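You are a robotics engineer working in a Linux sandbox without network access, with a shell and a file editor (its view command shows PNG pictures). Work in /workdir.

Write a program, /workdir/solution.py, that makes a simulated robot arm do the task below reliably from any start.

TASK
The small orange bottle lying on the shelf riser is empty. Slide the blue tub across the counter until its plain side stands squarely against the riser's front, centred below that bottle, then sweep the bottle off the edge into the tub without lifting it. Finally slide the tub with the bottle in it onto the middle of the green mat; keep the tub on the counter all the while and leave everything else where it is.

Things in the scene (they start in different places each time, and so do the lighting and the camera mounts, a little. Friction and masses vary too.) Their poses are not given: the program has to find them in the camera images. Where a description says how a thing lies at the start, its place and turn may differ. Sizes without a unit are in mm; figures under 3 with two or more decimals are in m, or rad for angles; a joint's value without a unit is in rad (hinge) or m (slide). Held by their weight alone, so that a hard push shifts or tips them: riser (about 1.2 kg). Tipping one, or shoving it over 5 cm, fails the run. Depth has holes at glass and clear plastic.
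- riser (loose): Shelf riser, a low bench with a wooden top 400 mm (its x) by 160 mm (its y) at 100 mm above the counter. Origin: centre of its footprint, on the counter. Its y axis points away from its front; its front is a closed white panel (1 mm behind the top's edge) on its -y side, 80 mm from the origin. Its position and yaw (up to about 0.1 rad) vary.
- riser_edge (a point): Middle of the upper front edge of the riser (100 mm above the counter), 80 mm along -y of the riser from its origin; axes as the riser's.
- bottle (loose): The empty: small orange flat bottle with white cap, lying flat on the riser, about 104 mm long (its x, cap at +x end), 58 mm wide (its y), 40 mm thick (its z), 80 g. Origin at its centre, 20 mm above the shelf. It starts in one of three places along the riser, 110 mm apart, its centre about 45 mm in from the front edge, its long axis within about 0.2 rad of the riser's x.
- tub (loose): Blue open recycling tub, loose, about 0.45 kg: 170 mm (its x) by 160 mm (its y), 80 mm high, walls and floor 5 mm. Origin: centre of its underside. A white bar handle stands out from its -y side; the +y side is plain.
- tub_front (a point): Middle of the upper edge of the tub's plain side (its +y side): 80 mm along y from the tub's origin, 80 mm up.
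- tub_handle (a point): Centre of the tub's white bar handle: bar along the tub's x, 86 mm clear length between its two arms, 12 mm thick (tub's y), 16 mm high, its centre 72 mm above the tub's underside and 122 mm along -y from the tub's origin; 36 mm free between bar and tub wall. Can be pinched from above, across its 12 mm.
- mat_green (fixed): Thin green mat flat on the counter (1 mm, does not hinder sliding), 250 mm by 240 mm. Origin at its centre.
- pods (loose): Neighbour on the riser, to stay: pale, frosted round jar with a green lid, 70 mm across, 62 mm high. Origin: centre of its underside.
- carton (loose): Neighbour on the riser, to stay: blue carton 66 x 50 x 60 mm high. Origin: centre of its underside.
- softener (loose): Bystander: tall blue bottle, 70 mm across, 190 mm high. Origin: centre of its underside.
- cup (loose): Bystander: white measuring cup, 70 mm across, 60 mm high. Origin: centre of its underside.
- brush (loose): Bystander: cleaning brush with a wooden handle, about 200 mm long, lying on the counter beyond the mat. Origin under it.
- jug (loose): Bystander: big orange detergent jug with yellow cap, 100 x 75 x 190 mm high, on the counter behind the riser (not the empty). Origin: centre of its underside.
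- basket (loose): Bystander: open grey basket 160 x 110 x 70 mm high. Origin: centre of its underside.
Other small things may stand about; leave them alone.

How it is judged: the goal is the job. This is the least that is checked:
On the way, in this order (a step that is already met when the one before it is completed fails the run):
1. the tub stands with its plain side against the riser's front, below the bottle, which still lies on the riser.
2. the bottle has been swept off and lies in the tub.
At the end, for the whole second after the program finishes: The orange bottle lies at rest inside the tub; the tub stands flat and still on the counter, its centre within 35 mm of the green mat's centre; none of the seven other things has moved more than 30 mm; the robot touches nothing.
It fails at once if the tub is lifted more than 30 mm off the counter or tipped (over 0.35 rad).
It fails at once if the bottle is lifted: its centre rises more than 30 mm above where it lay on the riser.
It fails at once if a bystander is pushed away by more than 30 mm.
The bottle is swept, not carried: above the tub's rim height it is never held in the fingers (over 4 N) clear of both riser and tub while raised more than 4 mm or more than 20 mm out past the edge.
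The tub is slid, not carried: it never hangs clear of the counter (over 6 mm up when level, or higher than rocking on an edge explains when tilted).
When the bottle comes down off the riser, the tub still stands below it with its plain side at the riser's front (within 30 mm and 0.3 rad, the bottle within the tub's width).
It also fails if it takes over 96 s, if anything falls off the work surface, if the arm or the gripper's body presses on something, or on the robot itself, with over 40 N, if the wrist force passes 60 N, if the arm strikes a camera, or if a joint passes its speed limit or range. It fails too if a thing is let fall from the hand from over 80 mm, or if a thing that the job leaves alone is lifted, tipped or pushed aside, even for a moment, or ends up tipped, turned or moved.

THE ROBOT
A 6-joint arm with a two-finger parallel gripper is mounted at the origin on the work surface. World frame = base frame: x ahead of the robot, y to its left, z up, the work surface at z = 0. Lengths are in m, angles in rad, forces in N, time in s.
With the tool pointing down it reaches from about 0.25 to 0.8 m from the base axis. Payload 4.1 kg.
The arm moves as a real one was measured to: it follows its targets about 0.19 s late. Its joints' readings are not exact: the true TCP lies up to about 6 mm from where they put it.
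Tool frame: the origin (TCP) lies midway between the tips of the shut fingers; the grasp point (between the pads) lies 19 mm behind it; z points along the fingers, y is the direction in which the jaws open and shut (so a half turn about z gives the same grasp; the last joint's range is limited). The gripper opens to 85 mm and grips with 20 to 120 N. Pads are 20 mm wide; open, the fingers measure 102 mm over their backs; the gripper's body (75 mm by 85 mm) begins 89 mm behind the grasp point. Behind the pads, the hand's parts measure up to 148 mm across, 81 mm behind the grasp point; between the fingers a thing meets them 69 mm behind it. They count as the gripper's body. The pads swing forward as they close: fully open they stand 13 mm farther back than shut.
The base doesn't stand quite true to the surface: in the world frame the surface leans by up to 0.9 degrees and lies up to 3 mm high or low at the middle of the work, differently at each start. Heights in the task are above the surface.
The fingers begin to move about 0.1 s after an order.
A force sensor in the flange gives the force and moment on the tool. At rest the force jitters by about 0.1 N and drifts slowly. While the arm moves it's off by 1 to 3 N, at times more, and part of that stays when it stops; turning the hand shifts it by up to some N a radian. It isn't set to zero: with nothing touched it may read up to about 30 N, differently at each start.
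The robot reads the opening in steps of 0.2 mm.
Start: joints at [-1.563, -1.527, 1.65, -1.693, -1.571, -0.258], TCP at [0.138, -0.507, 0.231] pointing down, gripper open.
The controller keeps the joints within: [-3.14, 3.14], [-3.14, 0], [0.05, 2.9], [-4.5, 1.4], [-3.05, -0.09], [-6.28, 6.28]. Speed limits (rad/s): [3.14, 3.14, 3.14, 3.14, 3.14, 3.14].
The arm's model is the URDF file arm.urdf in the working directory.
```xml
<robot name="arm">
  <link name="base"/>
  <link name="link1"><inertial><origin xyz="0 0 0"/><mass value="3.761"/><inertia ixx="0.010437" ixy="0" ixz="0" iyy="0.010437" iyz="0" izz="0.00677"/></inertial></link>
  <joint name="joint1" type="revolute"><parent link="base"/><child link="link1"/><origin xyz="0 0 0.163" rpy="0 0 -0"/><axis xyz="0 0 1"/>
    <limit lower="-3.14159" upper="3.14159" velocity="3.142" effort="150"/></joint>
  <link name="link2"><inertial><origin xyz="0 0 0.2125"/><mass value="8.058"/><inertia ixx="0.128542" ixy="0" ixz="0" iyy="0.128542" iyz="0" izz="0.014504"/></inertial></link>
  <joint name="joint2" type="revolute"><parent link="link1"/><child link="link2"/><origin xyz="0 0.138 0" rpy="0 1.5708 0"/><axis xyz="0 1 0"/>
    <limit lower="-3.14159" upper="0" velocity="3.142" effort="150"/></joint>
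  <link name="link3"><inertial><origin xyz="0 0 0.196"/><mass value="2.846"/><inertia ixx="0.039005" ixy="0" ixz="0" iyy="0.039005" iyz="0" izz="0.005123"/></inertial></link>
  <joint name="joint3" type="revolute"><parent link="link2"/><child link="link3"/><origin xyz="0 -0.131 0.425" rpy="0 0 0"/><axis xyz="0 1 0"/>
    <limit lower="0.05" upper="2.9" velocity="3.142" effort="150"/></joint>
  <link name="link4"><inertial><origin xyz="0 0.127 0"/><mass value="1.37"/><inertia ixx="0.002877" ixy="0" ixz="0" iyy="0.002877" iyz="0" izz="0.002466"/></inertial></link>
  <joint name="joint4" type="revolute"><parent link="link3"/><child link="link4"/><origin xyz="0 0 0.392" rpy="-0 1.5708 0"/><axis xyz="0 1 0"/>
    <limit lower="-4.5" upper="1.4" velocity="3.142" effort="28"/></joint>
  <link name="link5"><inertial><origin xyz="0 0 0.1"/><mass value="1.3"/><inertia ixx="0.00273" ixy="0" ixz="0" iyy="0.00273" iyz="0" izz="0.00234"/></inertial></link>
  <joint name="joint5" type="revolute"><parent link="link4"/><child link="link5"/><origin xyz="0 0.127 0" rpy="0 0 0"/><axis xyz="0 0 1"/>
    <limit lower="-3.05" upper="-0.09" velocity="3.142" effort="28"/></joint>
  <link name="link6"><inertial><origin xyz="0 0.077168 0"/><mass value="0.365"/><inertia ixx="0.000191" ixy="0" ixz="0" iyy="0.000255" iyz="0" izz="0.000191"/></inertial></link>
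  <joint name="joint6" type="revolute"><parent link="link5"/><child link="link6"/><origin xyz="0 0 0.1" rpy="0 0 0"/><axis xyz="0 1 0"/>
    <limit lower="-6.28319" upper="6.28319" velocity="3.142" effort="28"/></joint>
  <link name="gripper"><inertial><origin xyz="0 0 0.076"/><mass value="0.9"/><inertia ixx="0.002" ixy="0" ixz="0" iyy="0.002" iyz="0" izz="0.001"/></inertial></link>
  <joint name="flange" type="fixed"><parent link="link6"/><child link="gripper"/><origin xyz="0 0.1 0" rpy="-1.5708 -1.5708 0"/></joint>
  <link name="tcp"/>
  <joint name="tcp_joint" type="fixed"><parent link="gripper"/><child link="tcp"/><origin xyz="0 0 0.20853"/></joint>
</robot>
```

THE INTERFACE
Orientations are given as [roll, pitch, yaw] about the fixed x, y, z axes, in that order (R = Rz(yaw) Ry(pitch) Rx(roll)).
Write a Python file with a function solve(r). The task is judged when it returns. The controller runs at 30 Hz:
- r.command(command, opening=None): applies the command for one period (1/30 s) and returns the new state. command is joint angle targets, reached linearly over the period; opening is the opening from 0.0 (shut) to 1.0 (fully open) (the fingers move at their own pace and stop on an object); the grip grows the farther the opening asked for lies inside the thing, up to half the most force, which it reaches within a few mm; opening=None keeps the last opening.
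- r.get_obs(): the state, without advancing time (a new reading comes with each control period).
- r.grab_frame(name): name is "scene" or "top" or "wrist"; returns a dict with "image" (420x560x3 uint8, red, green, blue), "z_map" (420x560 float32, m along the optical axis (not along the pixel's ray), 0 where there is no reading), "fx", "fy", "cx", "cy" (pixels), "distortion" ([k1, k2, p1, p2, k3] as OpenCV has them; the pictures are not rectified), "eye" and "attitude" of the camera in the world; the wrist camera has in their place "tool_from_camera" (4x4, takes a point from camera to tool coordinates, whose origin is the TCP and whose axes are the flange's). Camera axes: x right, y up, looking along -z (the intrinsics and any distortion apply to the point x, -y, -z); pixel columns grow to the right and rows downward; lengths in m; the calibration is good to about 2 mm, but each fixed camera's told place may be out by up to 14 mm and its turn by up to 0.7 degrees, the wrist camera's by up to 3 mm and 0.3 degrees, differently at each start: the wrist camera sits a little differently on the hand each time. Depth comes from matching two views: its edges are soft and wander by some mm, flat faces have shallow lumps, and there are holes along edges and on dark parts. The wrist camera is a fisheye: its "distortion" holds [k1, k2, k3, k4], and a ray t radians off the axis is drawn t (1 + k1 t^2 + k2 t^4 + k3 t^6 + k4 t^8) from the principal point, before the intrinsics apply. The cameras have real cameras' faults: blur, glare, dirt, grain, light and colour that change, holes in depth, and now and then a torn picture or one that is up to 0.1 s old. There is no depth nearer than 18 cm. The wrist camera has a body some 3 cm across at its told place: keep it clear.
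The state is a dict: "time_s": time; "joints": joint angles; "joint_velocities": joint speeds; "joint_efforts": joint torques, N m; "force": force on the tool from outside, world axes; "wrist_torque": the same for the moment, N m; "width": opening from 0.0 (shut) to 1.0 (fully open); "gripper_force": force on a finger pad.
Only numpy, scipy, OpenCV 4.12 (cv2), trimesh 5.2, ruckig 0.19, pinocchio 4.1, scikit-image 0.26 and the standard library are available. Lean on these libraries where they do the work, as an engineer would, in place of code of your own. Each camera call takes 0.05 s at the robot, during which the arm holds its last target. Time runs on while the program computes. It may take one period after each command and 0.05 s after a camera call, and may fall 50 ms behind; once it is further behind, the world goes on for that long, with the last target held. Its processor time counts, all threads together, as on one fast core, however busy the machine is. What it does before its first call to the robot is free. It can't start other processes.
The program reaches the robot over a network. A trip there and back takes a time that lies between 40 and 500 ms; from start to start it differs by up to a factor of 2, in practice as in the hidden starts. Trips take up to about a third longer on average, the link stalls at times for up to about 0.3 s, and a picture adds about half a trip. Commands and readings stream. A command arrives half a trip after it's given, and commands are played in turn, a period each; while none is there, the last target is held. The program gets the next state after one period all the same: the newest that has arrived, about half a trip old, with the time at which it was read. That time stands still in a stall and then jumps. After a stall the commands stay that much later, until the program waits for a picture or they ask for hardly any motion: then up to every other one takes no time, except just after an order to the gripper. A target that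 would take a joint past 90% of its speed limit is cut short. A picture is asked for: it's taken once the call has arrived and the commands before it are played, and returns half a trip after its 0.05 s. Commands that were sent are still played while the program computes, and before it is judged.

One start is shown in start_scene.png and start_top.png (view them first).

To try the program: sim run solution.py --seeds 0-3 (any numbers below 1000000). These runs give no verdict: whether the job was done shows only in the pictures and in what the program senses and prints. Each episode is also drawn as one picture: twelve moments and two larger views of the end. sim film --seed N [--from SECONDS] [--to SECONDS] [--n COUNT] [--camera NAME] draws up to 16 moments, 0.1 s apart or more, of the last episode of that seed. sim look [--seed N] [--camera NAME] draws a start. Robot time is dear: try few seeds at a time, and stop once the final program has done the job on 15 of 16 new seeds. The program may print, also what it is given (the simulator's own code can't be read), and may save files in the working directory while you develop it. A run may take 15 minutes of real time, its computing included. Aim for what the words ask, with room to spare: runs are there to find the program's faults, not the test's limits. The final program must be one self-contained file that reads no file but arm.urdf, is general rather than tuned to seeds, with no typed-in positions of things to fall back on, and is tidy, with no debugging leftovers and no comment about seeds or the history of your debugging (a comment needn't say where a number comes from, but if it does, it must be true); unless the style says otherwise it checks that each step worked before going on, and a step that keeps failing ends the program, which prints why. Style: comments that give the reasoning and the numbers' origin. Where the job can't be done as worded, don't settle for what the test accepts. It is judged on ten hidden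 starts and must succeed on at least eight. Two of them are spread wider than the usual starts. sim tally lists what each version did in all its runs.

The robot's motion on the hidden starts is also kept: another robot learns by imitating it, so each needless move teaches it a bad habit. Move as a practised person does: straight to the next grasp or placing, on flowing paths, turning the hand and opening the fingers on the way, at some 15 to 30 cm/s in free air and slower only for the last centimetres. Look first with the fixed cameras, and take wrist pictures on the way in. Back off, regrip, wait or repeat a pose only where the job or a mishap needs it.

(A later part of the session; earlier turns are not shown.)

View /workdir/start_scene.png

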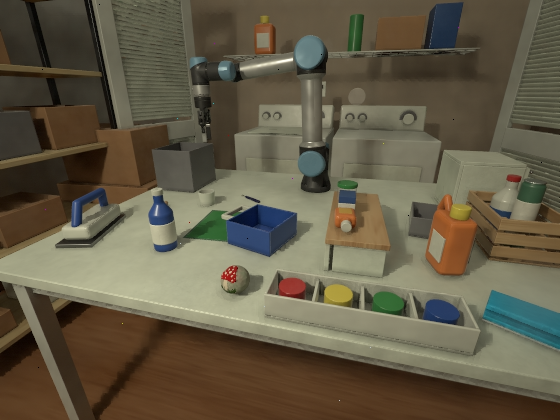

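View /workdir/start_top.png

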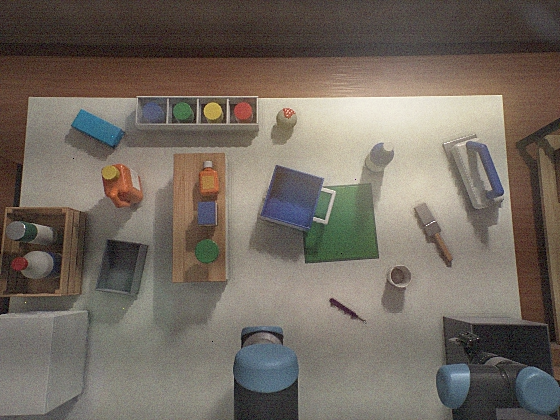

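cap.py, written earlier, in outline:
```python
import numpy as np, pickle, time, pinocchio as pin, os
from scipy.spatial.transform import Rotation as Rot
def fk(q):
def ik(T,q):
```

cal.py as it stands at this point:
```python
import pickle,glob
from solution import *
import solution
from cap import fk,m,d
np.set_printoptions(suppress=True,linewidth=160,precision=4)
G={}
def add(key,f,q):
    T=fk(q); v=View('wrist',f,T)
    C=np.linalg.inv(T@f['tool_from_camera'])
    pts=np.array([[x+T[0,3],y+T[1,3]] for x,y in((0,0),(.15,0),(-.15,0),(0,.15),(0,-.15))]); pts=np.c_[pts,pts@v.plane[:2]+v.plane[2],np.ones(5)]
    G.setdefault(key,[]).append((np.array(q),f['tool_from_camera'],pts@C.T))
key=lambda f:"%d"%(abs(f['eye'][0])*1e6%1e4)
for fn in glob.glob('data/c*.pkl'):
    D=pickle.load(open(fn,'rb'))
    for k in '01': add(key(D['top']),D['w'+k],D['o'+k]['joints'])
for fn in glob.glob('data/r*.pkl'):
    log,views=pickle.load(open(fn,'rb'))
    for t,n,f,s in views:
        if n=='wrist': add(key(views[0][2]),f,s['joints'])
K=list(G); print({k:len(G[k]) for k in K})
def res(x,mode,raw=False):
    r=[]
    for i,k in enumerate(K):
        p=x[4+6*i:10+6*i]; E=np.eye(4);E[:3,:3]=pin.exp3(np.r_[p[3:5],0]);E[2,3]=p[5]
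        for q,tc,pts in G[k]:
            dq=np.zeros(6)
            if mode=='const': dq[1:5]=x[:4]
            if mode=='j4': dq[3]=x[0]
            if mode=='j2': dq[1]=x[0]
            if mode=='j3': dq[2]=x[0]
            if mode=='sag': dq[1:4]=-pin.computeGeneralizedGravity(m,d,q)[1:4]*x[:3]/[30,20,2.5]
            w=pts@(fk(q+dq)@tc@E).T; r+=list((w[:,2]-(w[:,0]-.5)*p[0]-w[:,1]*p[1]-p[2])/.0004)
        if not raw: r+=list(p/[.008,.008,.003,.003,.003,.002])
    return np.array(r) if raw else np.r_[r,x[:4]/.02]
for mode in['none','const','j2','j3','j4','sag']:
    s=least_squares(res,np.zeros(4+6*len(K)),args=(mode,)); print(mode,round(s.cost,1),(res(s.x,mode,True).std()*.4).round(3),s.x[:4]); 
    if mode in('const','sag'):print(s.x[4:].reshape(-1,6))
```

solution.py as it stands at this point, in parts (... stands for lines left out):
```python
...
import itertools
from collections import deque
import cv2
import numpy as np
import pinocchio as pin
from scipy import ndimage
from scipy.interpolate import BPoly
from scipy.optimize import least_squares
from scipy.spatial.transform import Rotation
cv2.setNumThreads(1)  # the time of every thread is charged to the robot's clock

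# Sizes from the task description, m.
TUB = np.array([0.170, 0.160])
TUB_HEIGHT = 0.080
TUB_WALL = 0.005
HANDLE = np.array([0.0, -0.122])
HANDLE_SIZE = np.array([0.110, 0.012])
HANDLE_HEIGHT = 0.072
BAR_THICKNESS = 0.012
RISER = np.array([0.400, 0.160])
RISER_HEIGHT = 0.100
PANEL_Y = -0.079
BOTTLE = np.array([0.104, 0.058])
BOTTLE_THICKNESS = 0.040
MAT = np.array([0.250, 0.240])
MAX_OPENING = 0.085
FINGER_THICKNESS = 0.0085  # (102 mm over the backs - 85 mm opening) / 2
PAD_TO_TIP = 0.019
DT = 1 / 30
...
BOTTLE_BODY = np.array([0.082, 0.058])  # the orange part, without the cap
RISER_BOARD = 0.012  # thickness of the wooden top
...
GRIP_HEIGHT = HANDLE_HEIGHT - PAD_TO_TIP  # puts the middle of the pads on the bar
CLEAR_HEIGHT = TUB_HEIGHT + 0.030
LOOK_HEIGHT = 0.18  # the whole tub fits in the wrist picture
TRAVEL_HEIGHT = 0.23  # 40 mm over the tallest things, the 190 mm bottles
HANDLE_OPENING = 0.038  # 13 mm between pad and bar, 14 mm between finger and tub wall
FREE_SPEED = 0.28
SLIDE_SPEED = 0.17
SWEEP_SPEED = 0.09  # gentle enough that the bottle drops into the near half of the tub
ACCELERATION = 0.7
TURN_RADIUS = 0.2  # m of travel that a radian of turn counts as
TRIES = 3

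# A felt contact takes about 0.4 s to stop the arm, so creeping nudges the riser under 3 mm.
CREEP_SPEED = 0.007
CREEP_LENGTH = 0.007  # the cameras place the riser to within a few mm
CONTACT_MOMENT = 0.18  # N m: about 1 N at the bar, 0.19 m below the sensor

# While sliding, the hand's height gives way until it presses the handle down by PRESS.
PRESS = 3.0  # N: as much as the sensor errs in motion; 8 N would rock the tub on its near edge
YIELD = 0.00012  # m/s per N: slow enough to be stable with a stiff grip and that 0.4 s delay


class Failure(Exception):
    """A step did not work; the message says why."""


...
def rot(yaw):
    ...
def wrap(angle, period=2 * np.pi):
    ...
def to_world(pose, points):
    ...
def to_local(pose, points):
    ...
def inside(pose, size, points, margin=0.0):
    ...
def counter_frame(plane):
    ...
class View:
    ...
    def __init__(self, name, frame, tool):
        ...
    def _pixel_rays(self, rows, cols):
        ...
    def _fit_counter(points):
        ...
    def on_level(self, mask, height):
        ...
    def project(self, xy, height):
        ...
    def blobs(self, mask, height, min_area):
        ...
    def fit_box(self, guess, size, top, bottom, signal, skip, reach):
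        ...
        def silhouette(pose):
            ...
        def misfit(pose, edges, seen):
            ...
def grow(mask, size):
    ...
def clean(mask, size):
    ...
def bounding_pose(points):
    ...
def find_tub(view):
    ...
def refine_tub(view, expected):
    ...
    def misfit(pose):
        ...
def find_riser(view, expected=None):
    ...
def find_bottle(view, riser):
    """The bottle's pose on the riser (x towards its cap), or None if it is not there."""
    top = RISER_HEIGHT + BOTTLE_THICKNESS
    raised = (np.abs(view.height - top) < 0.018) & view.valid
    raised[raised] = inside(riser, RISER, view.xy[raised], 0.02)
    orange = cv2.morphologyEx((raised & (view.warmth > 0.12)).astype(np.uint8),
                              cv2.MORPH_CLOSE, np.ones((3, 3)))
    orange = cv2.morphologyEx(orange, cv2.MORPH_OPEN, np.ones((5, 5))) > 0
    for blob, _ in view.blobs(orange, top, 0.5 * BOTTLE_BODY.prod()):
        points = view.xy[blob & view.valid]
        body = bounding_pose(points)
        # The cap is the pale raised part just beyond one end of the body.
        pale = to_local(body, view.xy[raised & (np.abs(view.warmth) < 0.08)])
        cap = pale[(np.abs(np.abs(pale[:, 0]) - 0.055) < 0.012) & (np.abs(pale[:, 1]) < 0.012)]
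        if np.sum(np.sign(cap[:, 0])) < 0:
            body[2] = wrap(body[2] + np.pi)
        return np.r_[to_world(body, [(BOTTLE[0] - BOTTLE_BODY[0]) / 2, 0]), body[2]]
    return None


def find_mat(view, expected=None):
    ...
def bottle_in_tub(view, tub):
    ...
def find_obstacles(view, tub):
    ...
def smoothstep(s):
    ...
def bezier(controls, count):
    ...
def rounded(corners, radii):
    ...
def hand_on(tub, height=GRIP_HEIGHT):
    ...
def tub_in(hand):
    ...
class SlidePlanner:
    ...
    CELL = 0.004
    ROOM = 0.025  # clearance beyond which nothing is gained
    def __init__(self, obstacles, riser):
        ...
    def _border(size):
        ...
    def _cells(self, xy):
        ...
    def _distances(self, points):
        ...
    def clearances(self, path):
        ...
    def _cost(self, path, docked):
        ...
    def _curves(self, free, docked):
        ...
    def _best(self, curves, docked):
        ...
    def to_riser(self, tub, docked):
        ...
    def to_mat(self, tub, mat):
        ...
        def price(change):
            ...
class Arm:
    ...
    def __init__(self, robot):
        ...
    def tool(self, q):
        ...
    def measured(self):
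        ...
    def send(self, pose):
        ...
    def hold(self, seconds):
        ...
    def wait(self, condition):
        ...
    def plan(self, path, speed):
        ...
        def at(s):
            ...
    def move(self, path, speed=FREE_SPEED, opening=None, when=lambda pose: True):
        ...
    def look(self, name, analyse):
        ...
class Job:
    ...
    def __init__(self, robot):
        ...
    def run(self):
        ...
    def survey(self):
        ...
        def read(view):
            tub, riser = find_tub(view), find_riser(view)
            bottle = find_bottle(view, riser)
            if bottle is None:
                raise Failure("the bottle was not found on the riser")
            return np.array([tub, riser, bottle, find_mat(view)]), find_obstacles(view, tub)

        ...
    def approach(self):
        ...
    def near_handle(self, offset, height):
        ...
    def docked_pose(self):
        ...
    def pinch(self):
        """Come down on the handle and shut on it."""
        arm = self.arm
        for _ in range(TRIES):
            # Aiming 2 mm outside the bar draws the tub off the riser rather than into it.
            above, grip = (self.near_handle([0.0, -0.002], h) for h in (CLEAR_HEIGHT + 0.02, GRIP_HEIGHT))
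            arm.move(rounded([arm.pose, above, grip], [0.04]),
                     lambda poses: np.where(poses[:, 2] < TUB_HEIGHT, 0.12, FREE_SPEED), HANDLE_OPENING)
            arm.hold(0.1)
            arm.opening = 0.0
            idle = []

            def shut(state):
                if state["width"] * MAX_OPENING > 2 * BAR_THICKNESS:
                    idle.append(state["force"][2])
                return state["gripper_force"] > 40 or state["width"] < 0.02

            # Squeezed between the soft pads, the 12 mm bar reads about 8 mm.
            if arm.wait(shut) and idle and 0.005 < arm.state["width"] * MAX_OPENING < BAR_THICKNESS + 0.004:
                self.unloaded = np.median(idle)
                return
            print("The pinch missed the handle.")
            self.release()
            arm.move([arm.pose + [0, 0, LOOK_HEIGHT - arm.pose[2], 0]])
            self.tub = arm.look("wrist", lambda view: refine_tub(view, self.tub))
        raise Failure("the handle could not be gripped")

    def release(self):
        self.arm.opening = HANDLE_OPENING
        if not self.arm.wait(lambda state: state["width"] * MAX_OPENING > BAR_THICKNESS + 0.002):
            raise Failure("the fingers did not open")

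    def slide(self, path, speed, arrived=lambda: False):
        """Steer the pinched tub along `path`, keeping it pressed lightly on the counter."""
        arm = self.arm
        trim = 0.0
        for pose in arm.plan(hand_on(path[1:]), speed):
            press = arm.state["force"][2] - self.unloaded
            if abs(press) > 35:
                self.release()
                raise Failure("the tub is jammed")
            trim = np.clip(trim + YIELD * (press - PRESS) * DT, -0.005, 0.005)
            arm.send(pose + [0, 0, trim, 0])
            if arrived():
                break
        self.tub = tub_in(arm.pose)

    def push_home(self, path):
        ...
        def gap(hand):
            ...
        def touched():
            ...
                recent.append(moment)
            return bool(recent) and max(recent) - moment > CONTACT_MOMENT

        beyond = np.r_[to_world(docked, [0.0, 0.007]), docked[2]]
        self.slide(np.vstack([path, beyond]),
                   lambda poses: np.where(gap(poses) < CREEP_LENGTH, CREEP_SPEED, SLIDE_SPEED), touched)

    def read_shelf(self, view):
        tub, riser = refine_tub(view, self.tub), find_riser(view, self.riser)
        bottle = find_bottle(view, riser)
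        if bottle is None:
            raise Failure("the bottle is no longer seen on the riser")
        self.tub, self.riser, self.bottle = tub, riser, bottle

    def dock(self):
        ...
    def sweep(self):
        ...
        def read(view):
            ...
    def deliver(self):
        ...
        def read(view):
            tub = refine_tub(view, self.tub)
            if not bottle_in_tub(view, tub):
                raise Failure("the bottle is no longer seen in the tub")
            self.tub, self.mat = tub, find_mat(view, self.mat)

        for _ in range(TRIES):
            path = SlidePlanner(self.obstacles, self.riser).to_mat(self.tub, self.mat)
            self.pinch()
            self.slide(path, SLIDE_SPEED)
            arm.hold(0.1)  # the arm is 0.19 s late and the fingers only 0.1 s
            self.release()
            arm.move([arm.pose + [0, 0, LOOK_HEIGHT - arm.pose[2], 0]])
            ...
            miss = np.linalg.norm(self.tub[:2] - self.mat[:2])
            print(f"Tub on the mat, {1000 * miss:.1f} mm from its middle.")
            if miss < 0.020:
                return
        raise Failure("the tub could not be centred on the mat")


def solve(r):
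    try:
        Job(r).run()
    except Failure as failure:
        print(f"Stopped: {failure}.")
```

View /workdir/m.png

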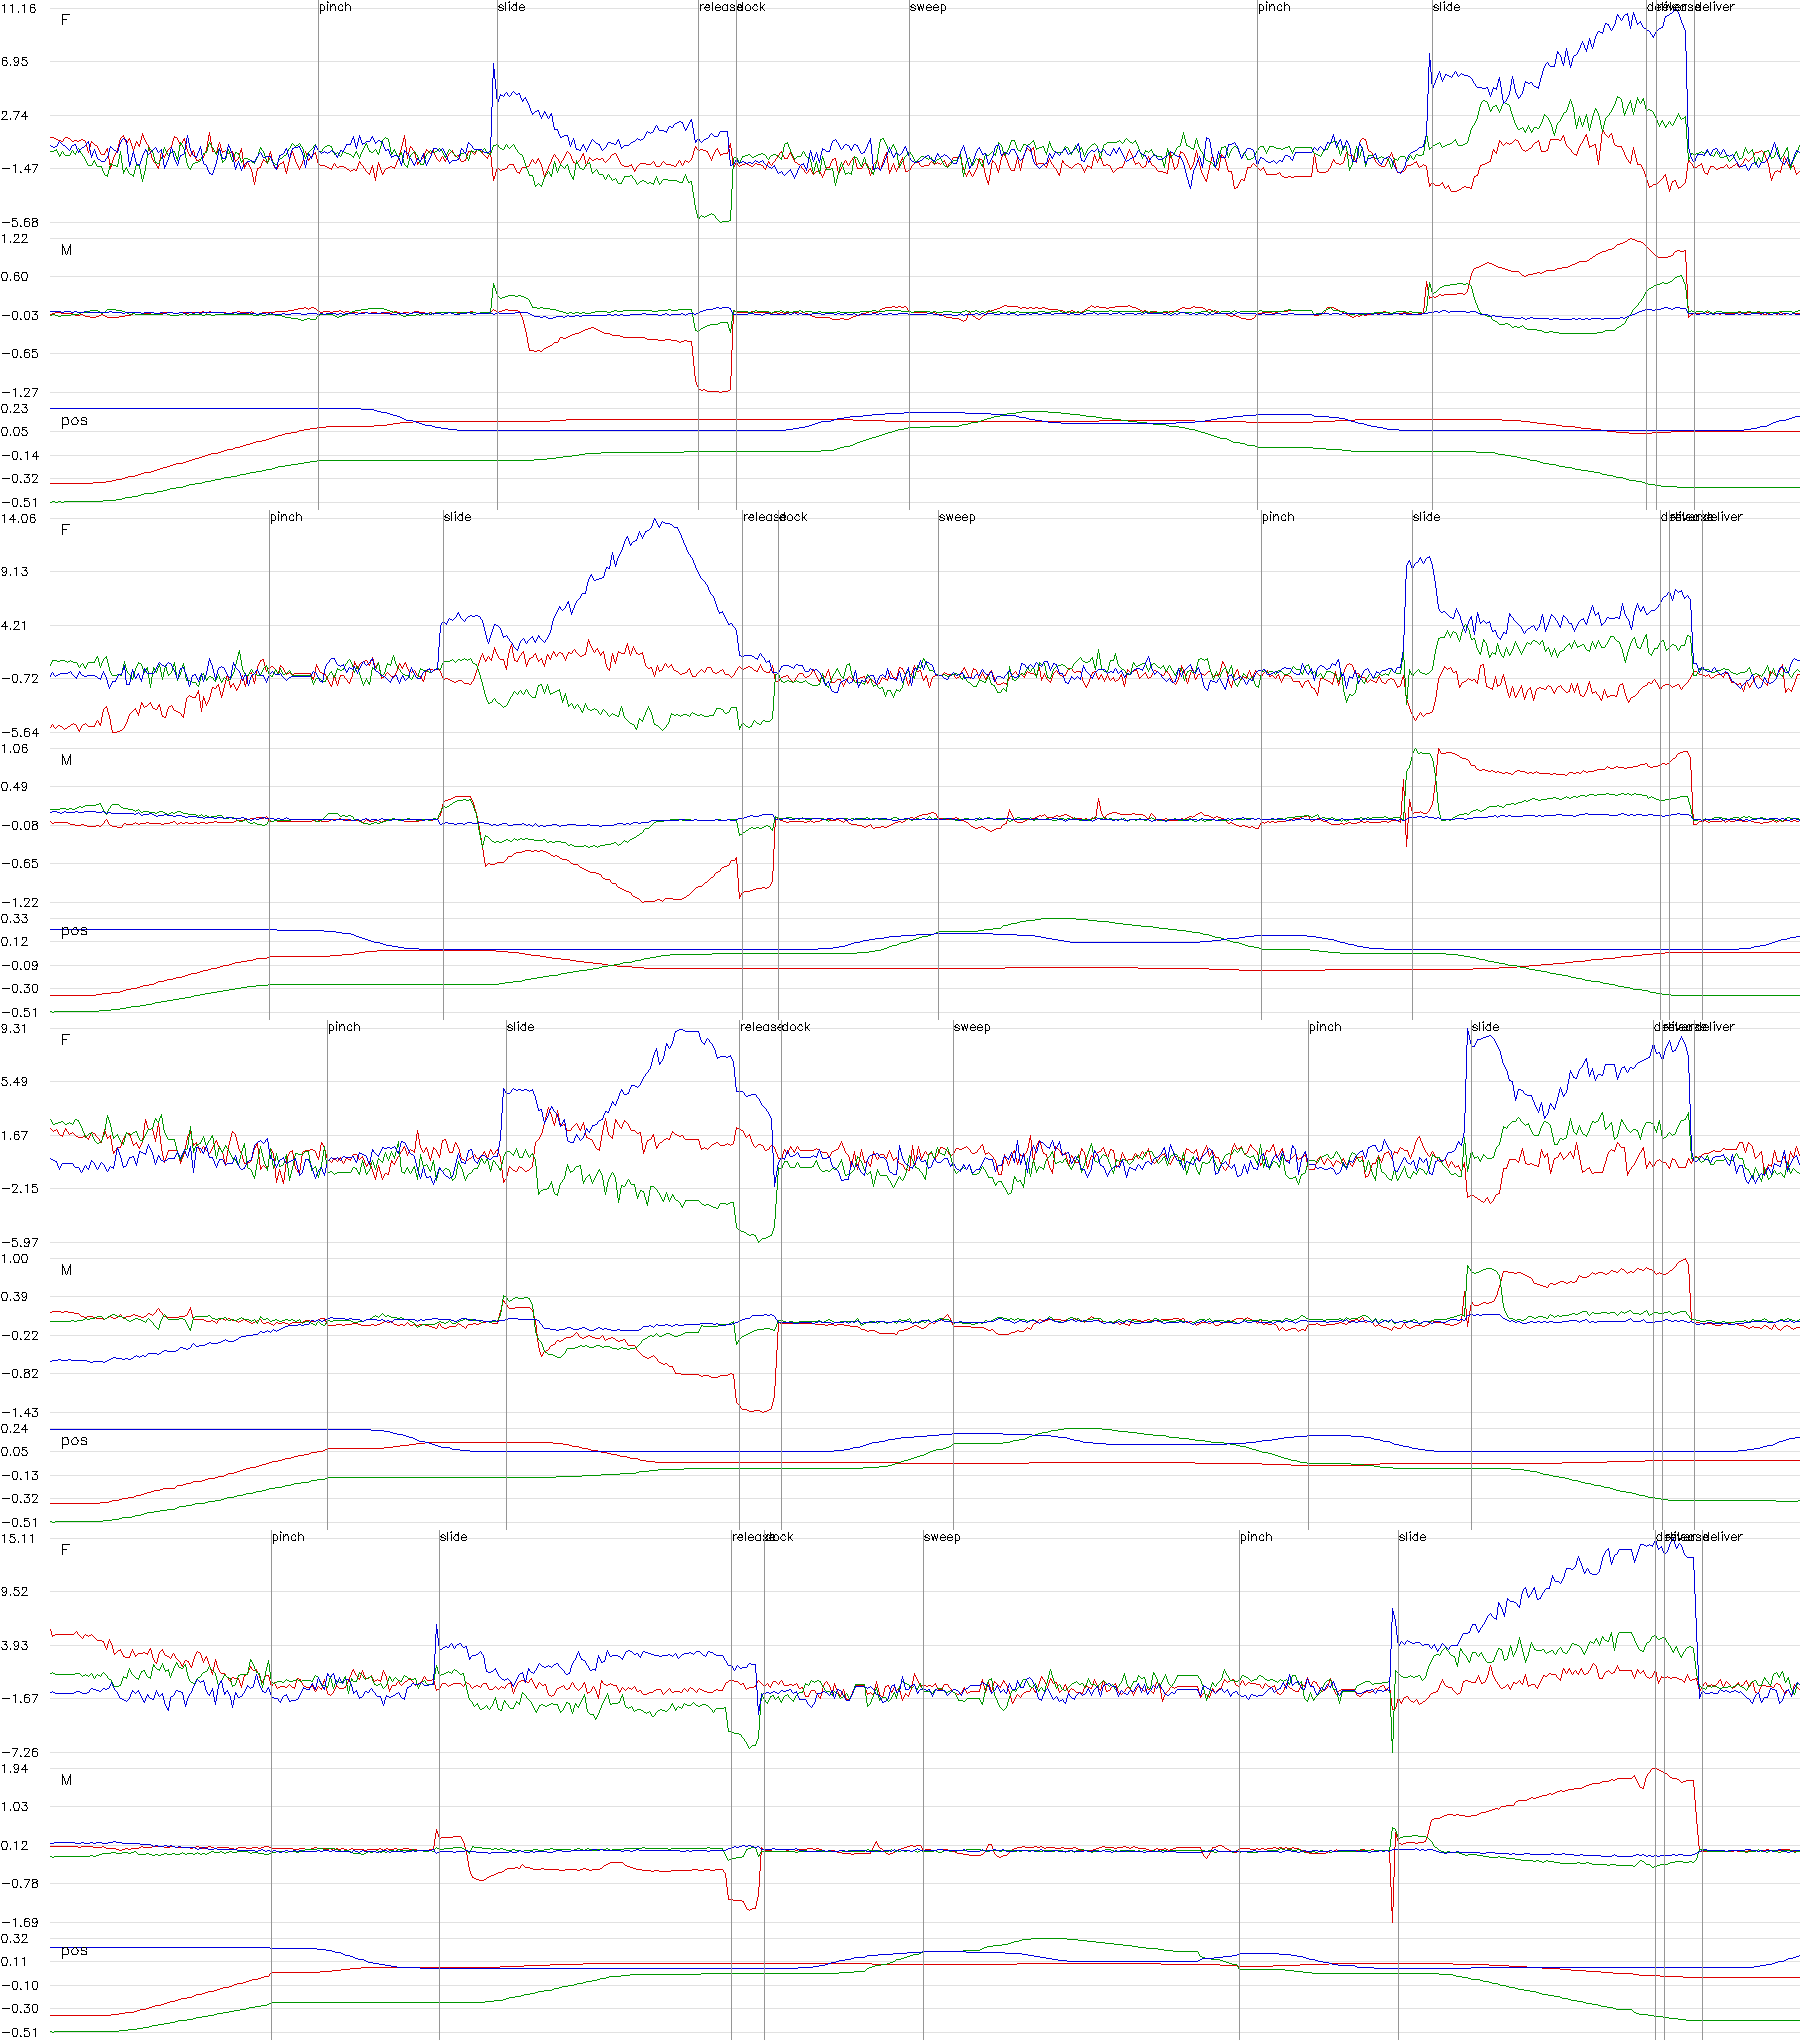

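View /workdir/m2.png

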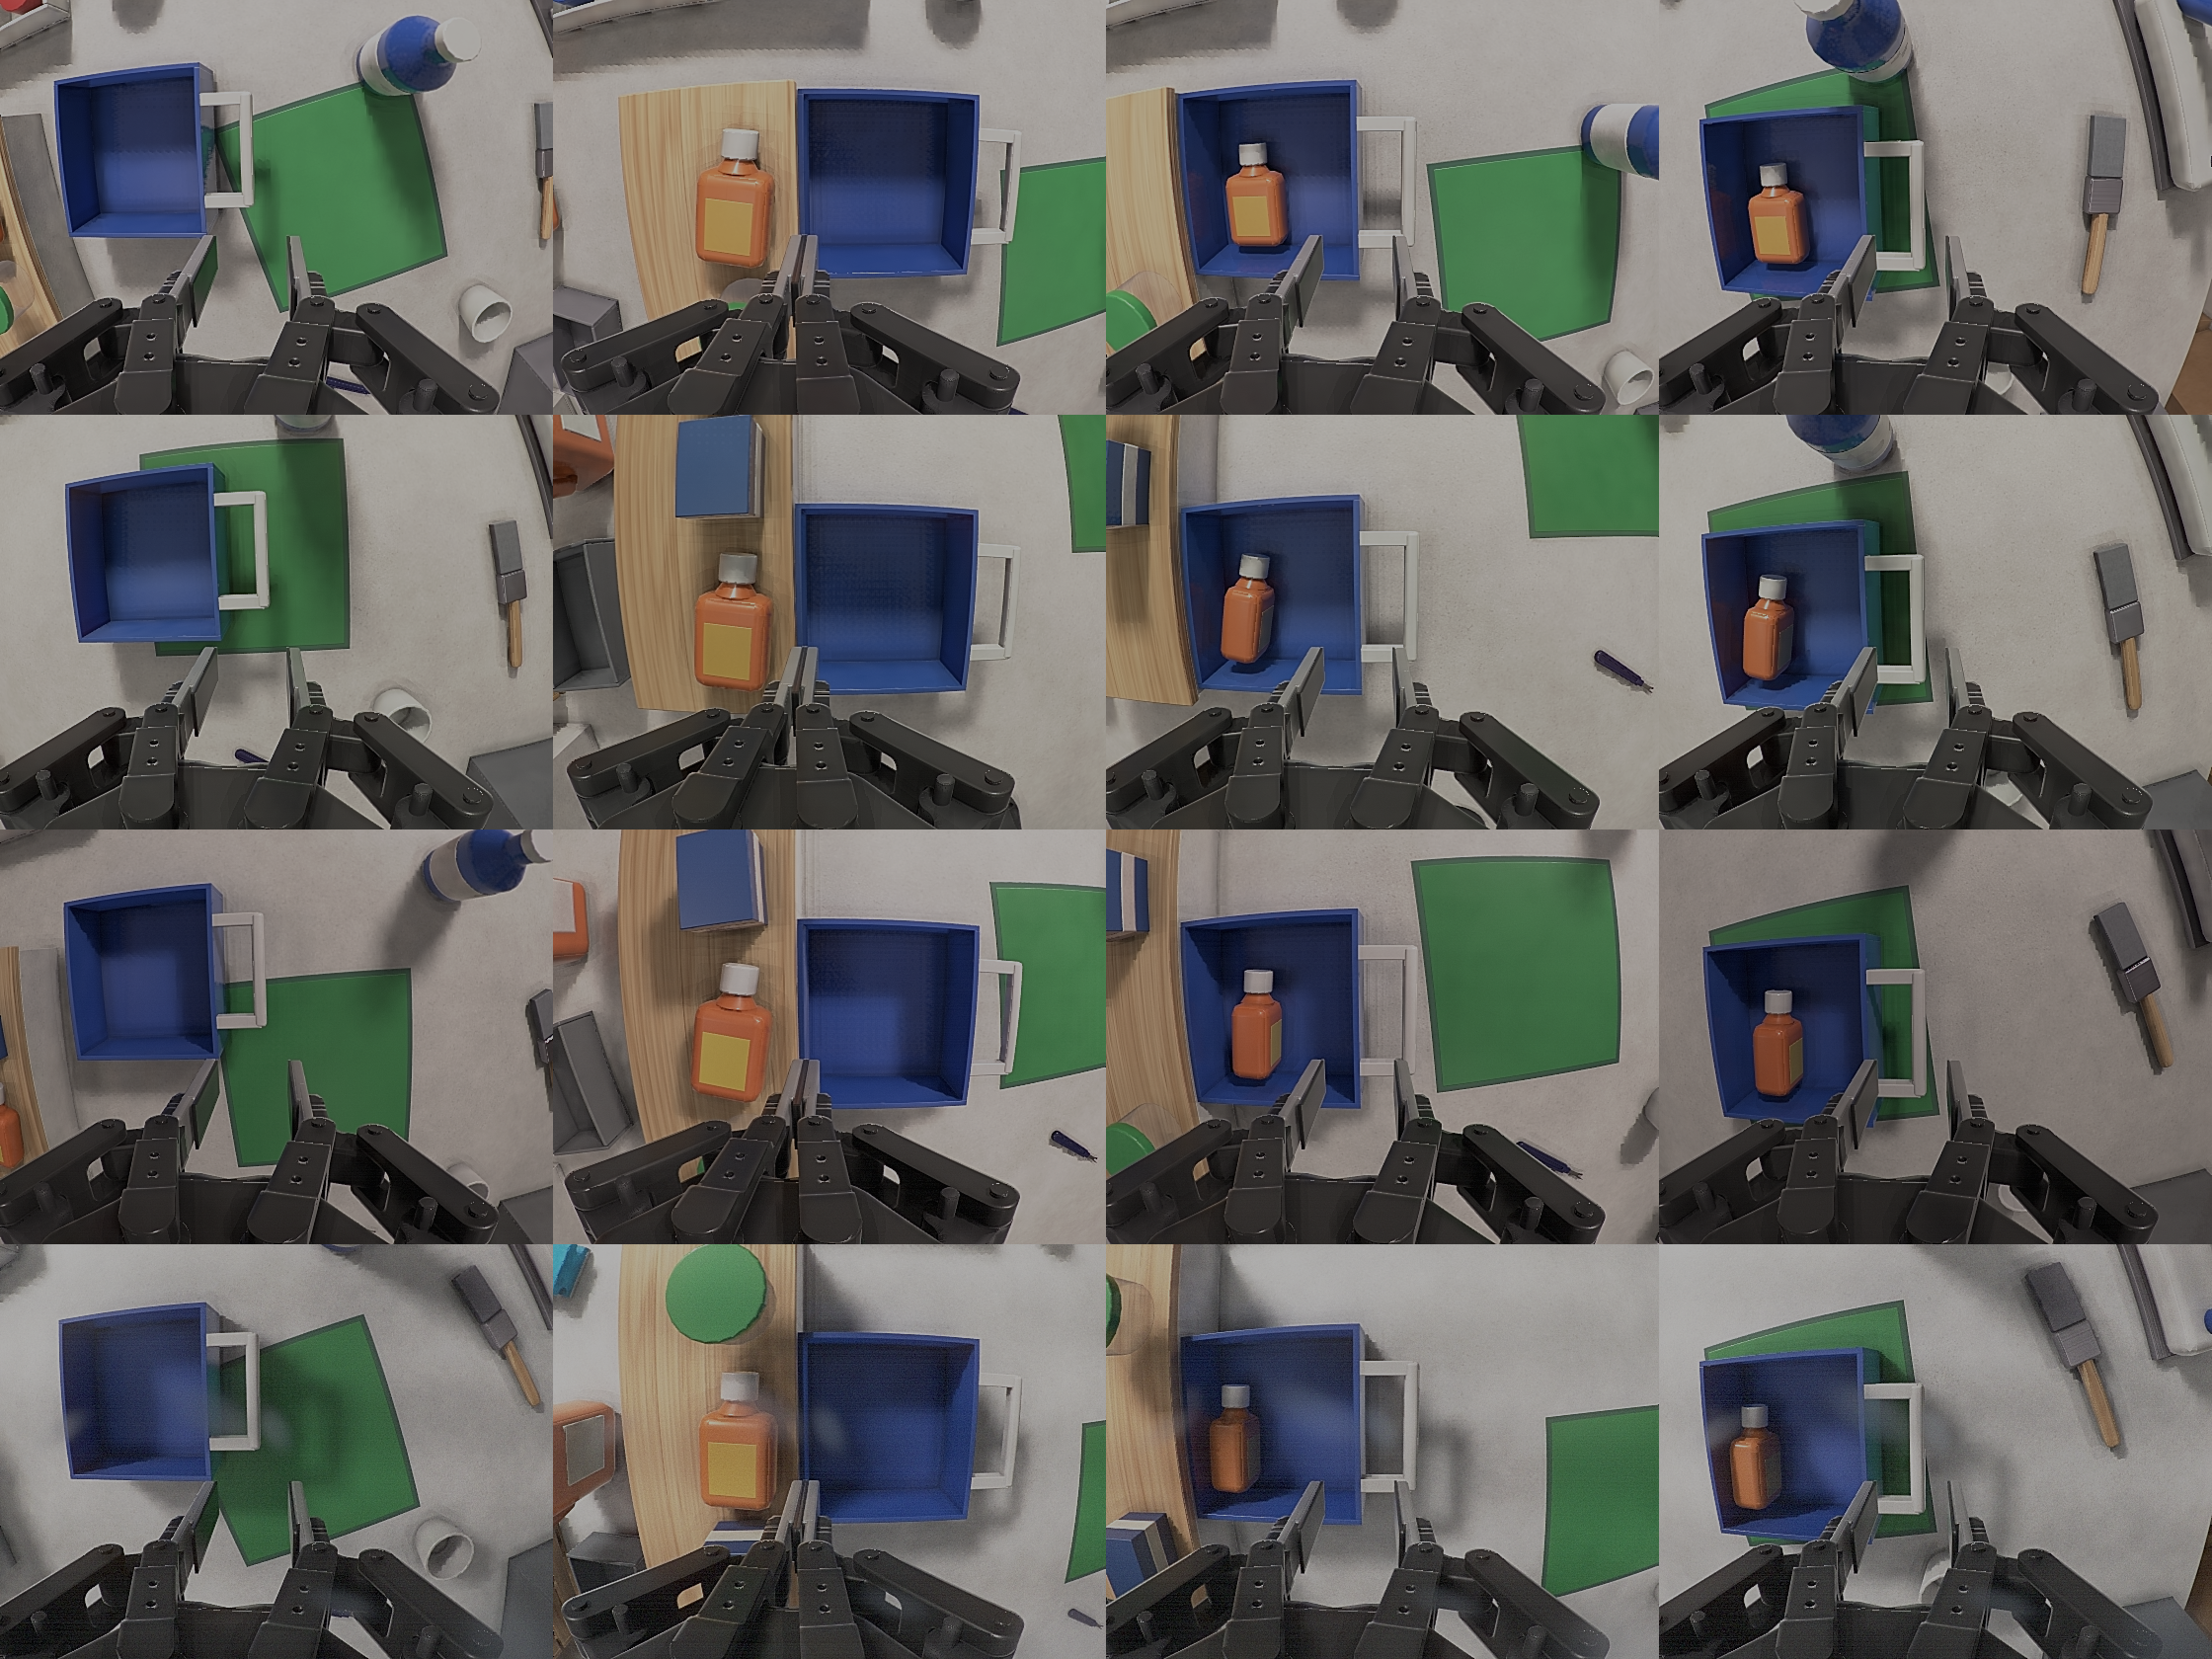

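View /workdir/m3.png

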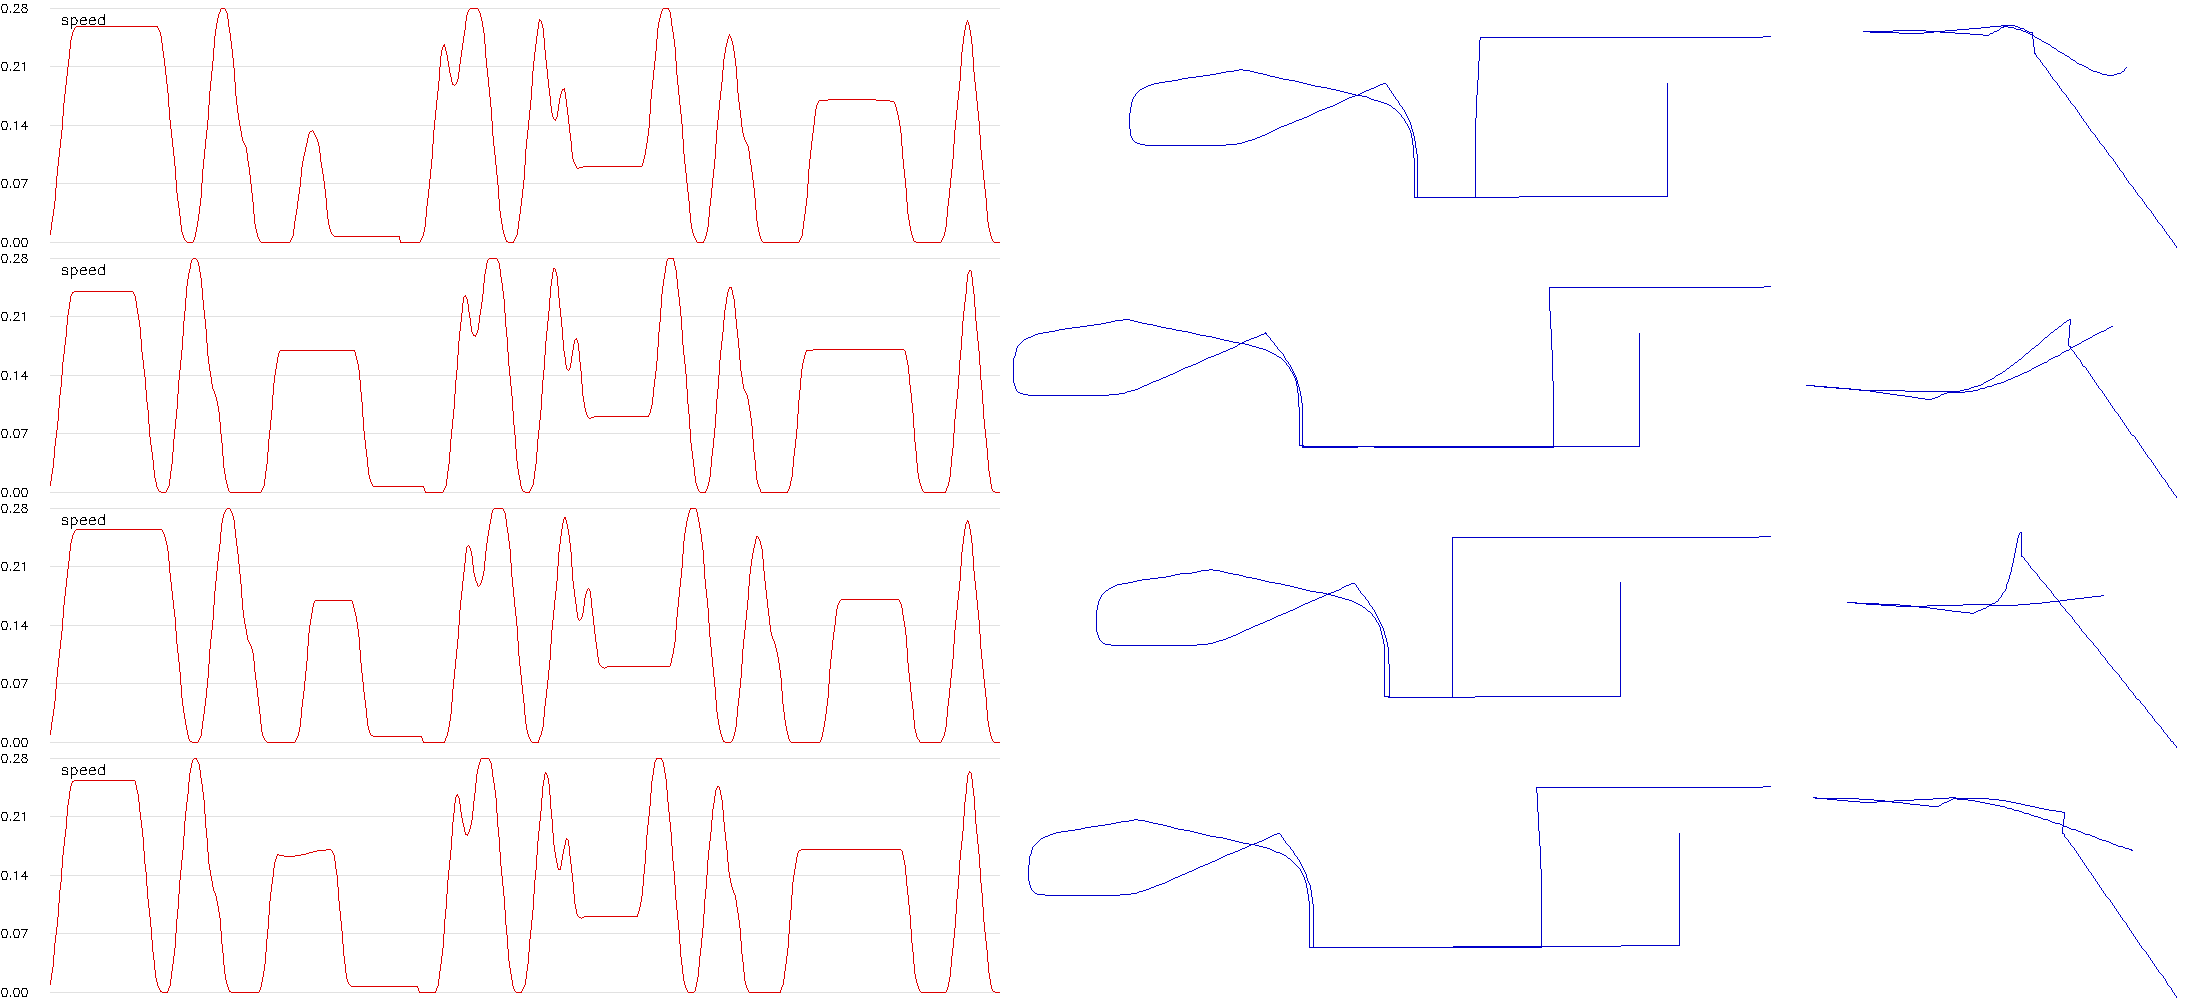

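```bash
cd /workdir; python - <<'E'
s=open('solution.py').read()
def rep(a,b):
    global s
    assert s.count(a)==1,a
    s=s.replace(a,b)
a=s.index("    def read_shelf"); b=s.index("def solve(r)")
s=s[:a]+'''    def visit_shelf(self):
        """Go up and over the tub, shutting the fingers, to see tub, edge and bottle together."""
        def read(view):
            tub, riser = refine_tub(view, self.tub), find_riser(view, self.riser)
            return tub, riser, find_bottle(view, riser)

        arm = self.arm
        up = np.r_[arm.pose[:2], max(arm.pose[2], CLEAR_HEIGHT + 0.045), arm.pose[3]]
        over = np.r_[to_world(self.tub, [-0.015, 0.07]), LOOK_HEIGHT + 0.015, self.tub[2]]
        arm.move(rounded([arm.pose, up, over], [0.05]), opening=0.0, when=lambda pose: pose[2] > CLEAR_HEIGHT)
        self.tub, self.riser, self.bottle = arm.look("wrist", read)

    def read_loaded_tub(self, view):
        tub = refine_tub(view, self.tub)
        if not bottle_in_tub(view, tub):
            raise Failure("the bottle is not seen in the tub")
        return tub

    def dock(self):
        """Stand the tub squarely against the riser, centred below the bottle."""
        for _ in range(TRIES):
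            path = SlidePlanner(self.obstacles, self.riser).to_riser(self.tub, self.docked_pose())
            self.pinch()
            self.push_home(path)
            self.release()
            self.visit_shelf()
            aside, inward = to_local(self.docked_pose(), self.tub[:2])
            askew = wrap(self.tub[2] - self.riser[2])
            print(f"Tub at the riser: gap {-1000 * inward:.1f} mm, {1000 * aside:.1f} mm off centre, "
                  f"{askew:.3f} rad askew.")
            # The tub is 56 mm wider inside than the bottle is long, so 15 mm aside leaves room.
            if -inward < 0.005 and abs(aside) < 0.015 and abs(askew) < 0.06:
                return
        raise Failure("the tub could not be set against the riser")

    def sweep(self):
        """Push the bottle over the edge with the back of the shut fingers, then on to the handle."""
        arm = self.arm
        low = RISER_HEIGHT + 0.011  # tips clear of the board, finger across the bottle's side
        high = RISER_HEIGHT + BOTTLE_THICKNESS + 0.035
        edge = -RISER[1] / 2

        def past_edge(pose):
            return pose[2] < high - 0.02 and to_local(self.riser, pose[:2])[1] < edge - 0.04

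        for _ in range(TRIES):
            # The cap end is thin, so aim 6 mm towards the base; the 20 mm finger spans the doubt.
            along, middle = to_local(self.riser, to_world(self.bottle, [-0.006, 0.0]))
            turn = self.bottle[2] - self.riser[2]
            rear = middle + (BOTTLE_BODY * np.abs([np.sin(turn), np.cos(turn)])).sum() / 2
            behind = rear + FINGER_THICKNESS + 0.022  # room for the finger, which thickens upwards
            stroke = [np.r_[to_world(self.riser, [along, y]), height, self.riser[2]]
                      for y, height in ((behind, high), (behind, low), (edge - 0.010, low))]
            path = rounded([arm.pose, *stroke, self.near_handle([-0.02, 0.03], LOOK_HEIGHT)], [0.03, 0.016, 0.02])
            arm.move(path, lambda poses: np.where(poses[:, 2] < low + 0.003, SWEEP_SPEED, FREE_SPEED),
                     opening=HANDLE_OPENING, when=past_edge)
            try:
                self.tub = arm.look("wrist", self.read_loaded_tub)
            except Failure as failure:
                print(f"After the sweep {failure}.")
                self.visit_shelf()
            else:
                print("The bottle is in the tub.")
                return
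        raise Failure("the bottle could not be swept into the tub")

    def deliver(self):
        """Draw the loaded tub onto the middle of the mat and leave it there."""
        arm = self.arm
        for _ in range(TRIES):
            path = SlidePlanner(self.obstacles, self.riser).to_mat(self.tub, self.mat)
            self.pinch()
            self.slide(path, SLIDE_SPEED)
            arm.hold(0.1)  # the arm is 0.19 s late and the fingers only 0.1 s
            self.release()
            self.rise()
            self.tub, self.mat = arm.look(
                "wrist", lambda view: (self.read_loaded_tub(view), find_mat(view, self.mat)))
            miss = np.linalg.norm(self.tub[:2] - self.mat[:2])
            print(f"Tub on the mat, {1000 * miss:.1f} mm from its middle.")
            if miss < 0.020:
                return
        raise Failure("the tub could not be centred on the mat")


'''+s[b:]
rep("            arm.move([arm.pose + [0, 0, LOOK_HEIGHT - arm.pose[2], 0]])\n","            self.rise()\n")
rep("    def slide(self, path","""    def rise(self):
        self.arm.move([np.r_[self.arm.pose[:2], LOOK_HEIGHT, self.arm.pose[3]]])

    def slide(self, path""")
rep("""            if bottle is None:
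                raise Failure("the bottle was not found on the riser")
""","")
rep("""            bottle = find_bottle(view, riser)
            return np.array([tub, riser, bottle, find_mat(view)]), find_obstacles(view, tub)""","""            return np.array([tub, riser, find_bottle(view, riser), find_mat(view)]), find_obstacles(view, tub)""")
rep("    return None\n",'    raise Failure("the bottle was not found on the riser")\n')
rep("(x towards its cap), or None if it is not there.","(x towards its cap).")
rep("YIELD = 0.00012  # m/s per N: slow enough to be stable with a stiff grip and that 0.4 s delay","YIELD = 0.00017  # m/s per N: stable with a grip of some 6 N/mm and that delay")
rep("# A felt contact takes about 0.4 s to stop the arm, so creeping nudges the riser under 3 mm.","# The arm runs on for about 0.45 s after a contact: 3 mm at this speed.")
rep("CREEP_LENGTH = 0.007","CREEP_LENGTH = 0.008")
rep("HANDLE_SIZE = np.array([0.110, 0.012])","HANDLE_SIZE = np.array([0.110, 0.012])  # 86 mm clear, plus two arms taken as thick as the bar")
rep("""    orange = cv2.morphologyEx((raised & (view.warmth > 0.12)).astype(np.uint8),
                              cv2.MORPH_CLOSE, np.ones((3, 3)))
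    orange = cv2.morphologyEx(orange, cv2.MORPH_OPEN, np.ones((5, 5))) > 0
""","""    orange = clean(grow(raised & (view.warmth > 0.12), 3), 7) & raised & (view.warmth > 0.12)
""")
rep("view.xy[blob & view.valid]","view.xy[blob]")
open('solution.py','w').write(s)
E
cat > t4.py <<'E'
import pickle,glob,sys
import solution as S
from solution import *
from cap import fk
np.set_printoptions(suppress=True,linewidth=170,precision=1)
sh=[]; fb=View.fit_box
def f(*a):
    p,s=fb(*a); sh.append(round(float(s),2)); return p,s
View.fit_box=f
rng=np.random.default_rng(0)
def spoil(fr,m):
    im=fr['image'].astype(float); g=dict(fr)
    if m==1: im=im*.45+rng.normal(0,5,im.shape)
    if m==2: im=im*.6+80
    if m==3: im=im*[1.25,1.05,.8]
    if m==4: im=im*[.85,1.05,1.3]
    g['image']=np.clip(im,0,255).astype('u1'); return g
for fn in sorted(glob.glob('data/r*.pkl')):
  log,views=pickle.load(open(fn,'rb')); print(fn); W=[v for v in views if v[1]=='wrist']; ref=None
  for m in range(5):
    sh.clear(); V=lambda v:View(v[1],spoil(v[2],m),fk(v[3]['joints']))
    try:
        v=V(views[0]); t=find_tub(v); r=find_riser(v); b=find_bottle(v,r); mt=find_mat(v); ob=find_obstacles(v,t)
        t1=refine_tub(V(W[0]),t); d=np.r_[t1[:2]-t[:2],0]
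        j=Job.__new__(Job); j.riser=r+d;j.bottle=b+d; v=V(W[1]); t2=refine_tub(v,j.docked_pose()); r2=find_riser(v,r+d); b2=find_bottle(v,r2)
        e2=bottle_in_tub(v,t2); v=V(W[2]); t3=refine_tub(v,t2); e3=bottle_in_tub(v,t3)
        v=V(W[3]); t4=refine_tub(v,np.r_[(mt+d)[:2],t3[2]]); e4=bottle_in_tub(v,t4); m4=find_mat(v,mt+d)
        X=np.array([t,r,b,mt,t1,t2,r2,b2,t3,t4,m4]); ref=X if ref is None else ref
        print(m,sh,e2,e3,e4,np.abs(X-ref)[:,:2].max(1)*1e3,'b',to_local(r,b[:2])*1e3,to_local(r2,b2[:2])*1e3)
    except Failure as e: print(m,sh,e)
E
python t4.py
```

```text
data/r1332.pkl
0 [1.0, 1.0, 1.0, 0.74, 1.0] False True True [0. 0. 0. 0. 0. 0. 0. 0. 0. 0. 0.] b [  2.4 -37.1] [  0.7 -33.9]
1 [0.97, 0.78, 1.0, 0.83, 1.0] False True True [0.3 0.4 0.  0.  0.  0.  0.4 0.  0.1 0.  0. ] b [  2.3 -36.6] [  0.7 -33.5]
2 [1.0, 1.0, 1.0, 0.74] the bottle was not found on the riser
3 [1.0, 0.95, 1.0, 0.8, 1.0] False True True [0.1 0.6 0.  0.  0.1 0.  0.8 0.  0.1 0.1 0. ] b [  1.8 -37.1] [ -0. -34.]
4 [1.0, 1.0, 1.0, 0.71, 1.0] False True True [0.4 0.2 0.  0.1 0.1 0.1 0.6 0.  0.2 0.1 0. ] b [  2.2 -37. ] [  0.1 -33.9]
data/r2710.pkl
0 [1.0, 1.0, 1.0, 0.94, 1.0] False True True [0. 0. 0. 0. 0. 0. 0. 0. 0. 0. 0.] b [ -1.2 -29.6] [ -9.3 -29. ]
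1 [1.0, 0.84, 1.0, 0.85, 1.0] False True True [0.5 0.7 0.  0.  0.  0.  1.3 0.1 0.  0.1 0.1] b [ -0.9 -30.3] [ -9.  -30.2]
2 [1.0, 1.0, 1.0, 0.97] the bottle was not found on the riser
3 [1.0, 1.0, 1.0, 0.97, 1.0] False True True [0.2 0.3 0.4 0.  0.  0.  0.5 0.  0.1 0.1 0. ] b [ -1.2 -29.7] [ -8.8 -29.1]
4 [1.0, 0.53] the riser was not found
data/r2818.pkl
0 [1.0, 1.0, 1.0, 1.0, 1.0] False True True [0. 0. 0. 0. 0. 0. 0. 0. 0. 0. 0.] b [ -0.8 -33.3] [ -3.2 -30.7]
1 [0.9, 0.9, 1.0, 1.0] the mat was not found
2 [1.0, 1.0] the bottle was not found on the riser
3 [1.0, 1.0, 1.0, 1.0, 1.0] False True True [0.2 0.1 0.  0.  0.  0.1 0.1 0.  0.  0.  0.1] b [ -0.7 -33.2] [ -3.1 -30.7]
4 [1.0, 1.0, 1.0, 1.0, 1.0] False True True [0.  0.  0.  0.  0.  0.1 0.  0.  0.1 0.1 0. ] b [ -0.8 -33.3] [ -3.2 -30.7]
data/r3609.pkl
0 [1.0, 1.0, 0.97, 0.79, 1.0] False True True [0. 0. 0. 0. 0. 0. 0. 0. 0. 0. 0.] b [-107.6  -34.2] [-112.3  -32.2]
1 [0.94, 0.83, 0.99, 0.92, 1.0] False True True [0.8 0.1 0.  0.  0.  0.1 0.8 0.1 0.1 0.  0. ] b [-107.7  -34.2] [-113.1  -32.6]
2 [1.0, 1.0] the bottle was not found on the riser
3 [0.93, 1.0, 0.97, 0.92, 1.0] False True True [0.3 0.3 0.  0.1 0.  0.  0.  0.  0.1 0.  0. ] b [-107.3  -34.2] [-112.3  -32.2]
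4 [1.0, 1.0, 0.97, 0.79, 1.0] False True True [0.1 0.1 0.  0.  0.  0.1 0.  0.  0.1 0.  0. ] b [-107.7  -34.3] [-112.3  -32.2]
data/r6105.pkl
0 [1.0, 1.0, 1.0, 0.96, 1.0] False True True [0. 0. 0. 0. 0. 0. 0. 0. 0. 0. 0.] b [-110.   -34.9] [-113.   -32.5]
1 [0.99, 0.86, 1.0, 0.96, 1.0] False True True [0.3 0.6 0.  0.1 0.1 0.  1.2 0.  0.  0.  0.1] b [-110.6  -35.1] [-113.3  -33. ]
2 [1.0, 1.0] the bottle was not found on the riser
3 [1.0, 1.0, 1.0, 0.96, 1.0] False True True [0.  0.1 0.  0.1 0.1 0.  0.  0.  0.  0.1 0. ] b [-110.   -34.9] [-113.   -32.6]
4 [1.0, 1.0, 1.0, 0.92, 1.0] False True True [0.1 0.  0.  0.  0.  0.  0.2 0.  0.  0.1 0. ] b [-110.   -34.9] [-112.9  -32.5]
data/r7165.pkl
0 [1.0, 0.93, 1.0, 1.0, 1.0] False True True [0. 0. 0. 0. 0. 0. 0. 0. 0. 0. 0.] b [110.  -33.3] [110.1 -32. ]
1 [0.99, 0.77, 1.0, 0.91, 1.0] False True True [0.3 0.9 0.  0.  0.1 0.  0.  0.  0.  0.1 0. ] b [111.  -33.1] [110.1 -31.7]
2 [1.0, 0.96, 1.0, 1.0] the bottle was not found on the riser
3 [0.97, 0.69, 1.0, 1.0, 1.0] False True True [2.5 2.2 0.  0.  0.  0.  0.1 0.  0.  0.  0. ] b [112.3 -33.6] [110.1 -31.9]
4 [1.0, 0.96, 1.0, 1.0, 1.0] False True True [1.9 0.1 0.9 0.1 0.  0.1 0.  0.  0.  0.1 0. ] b [111.1 -33.1] [110.1 -32. ]
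```

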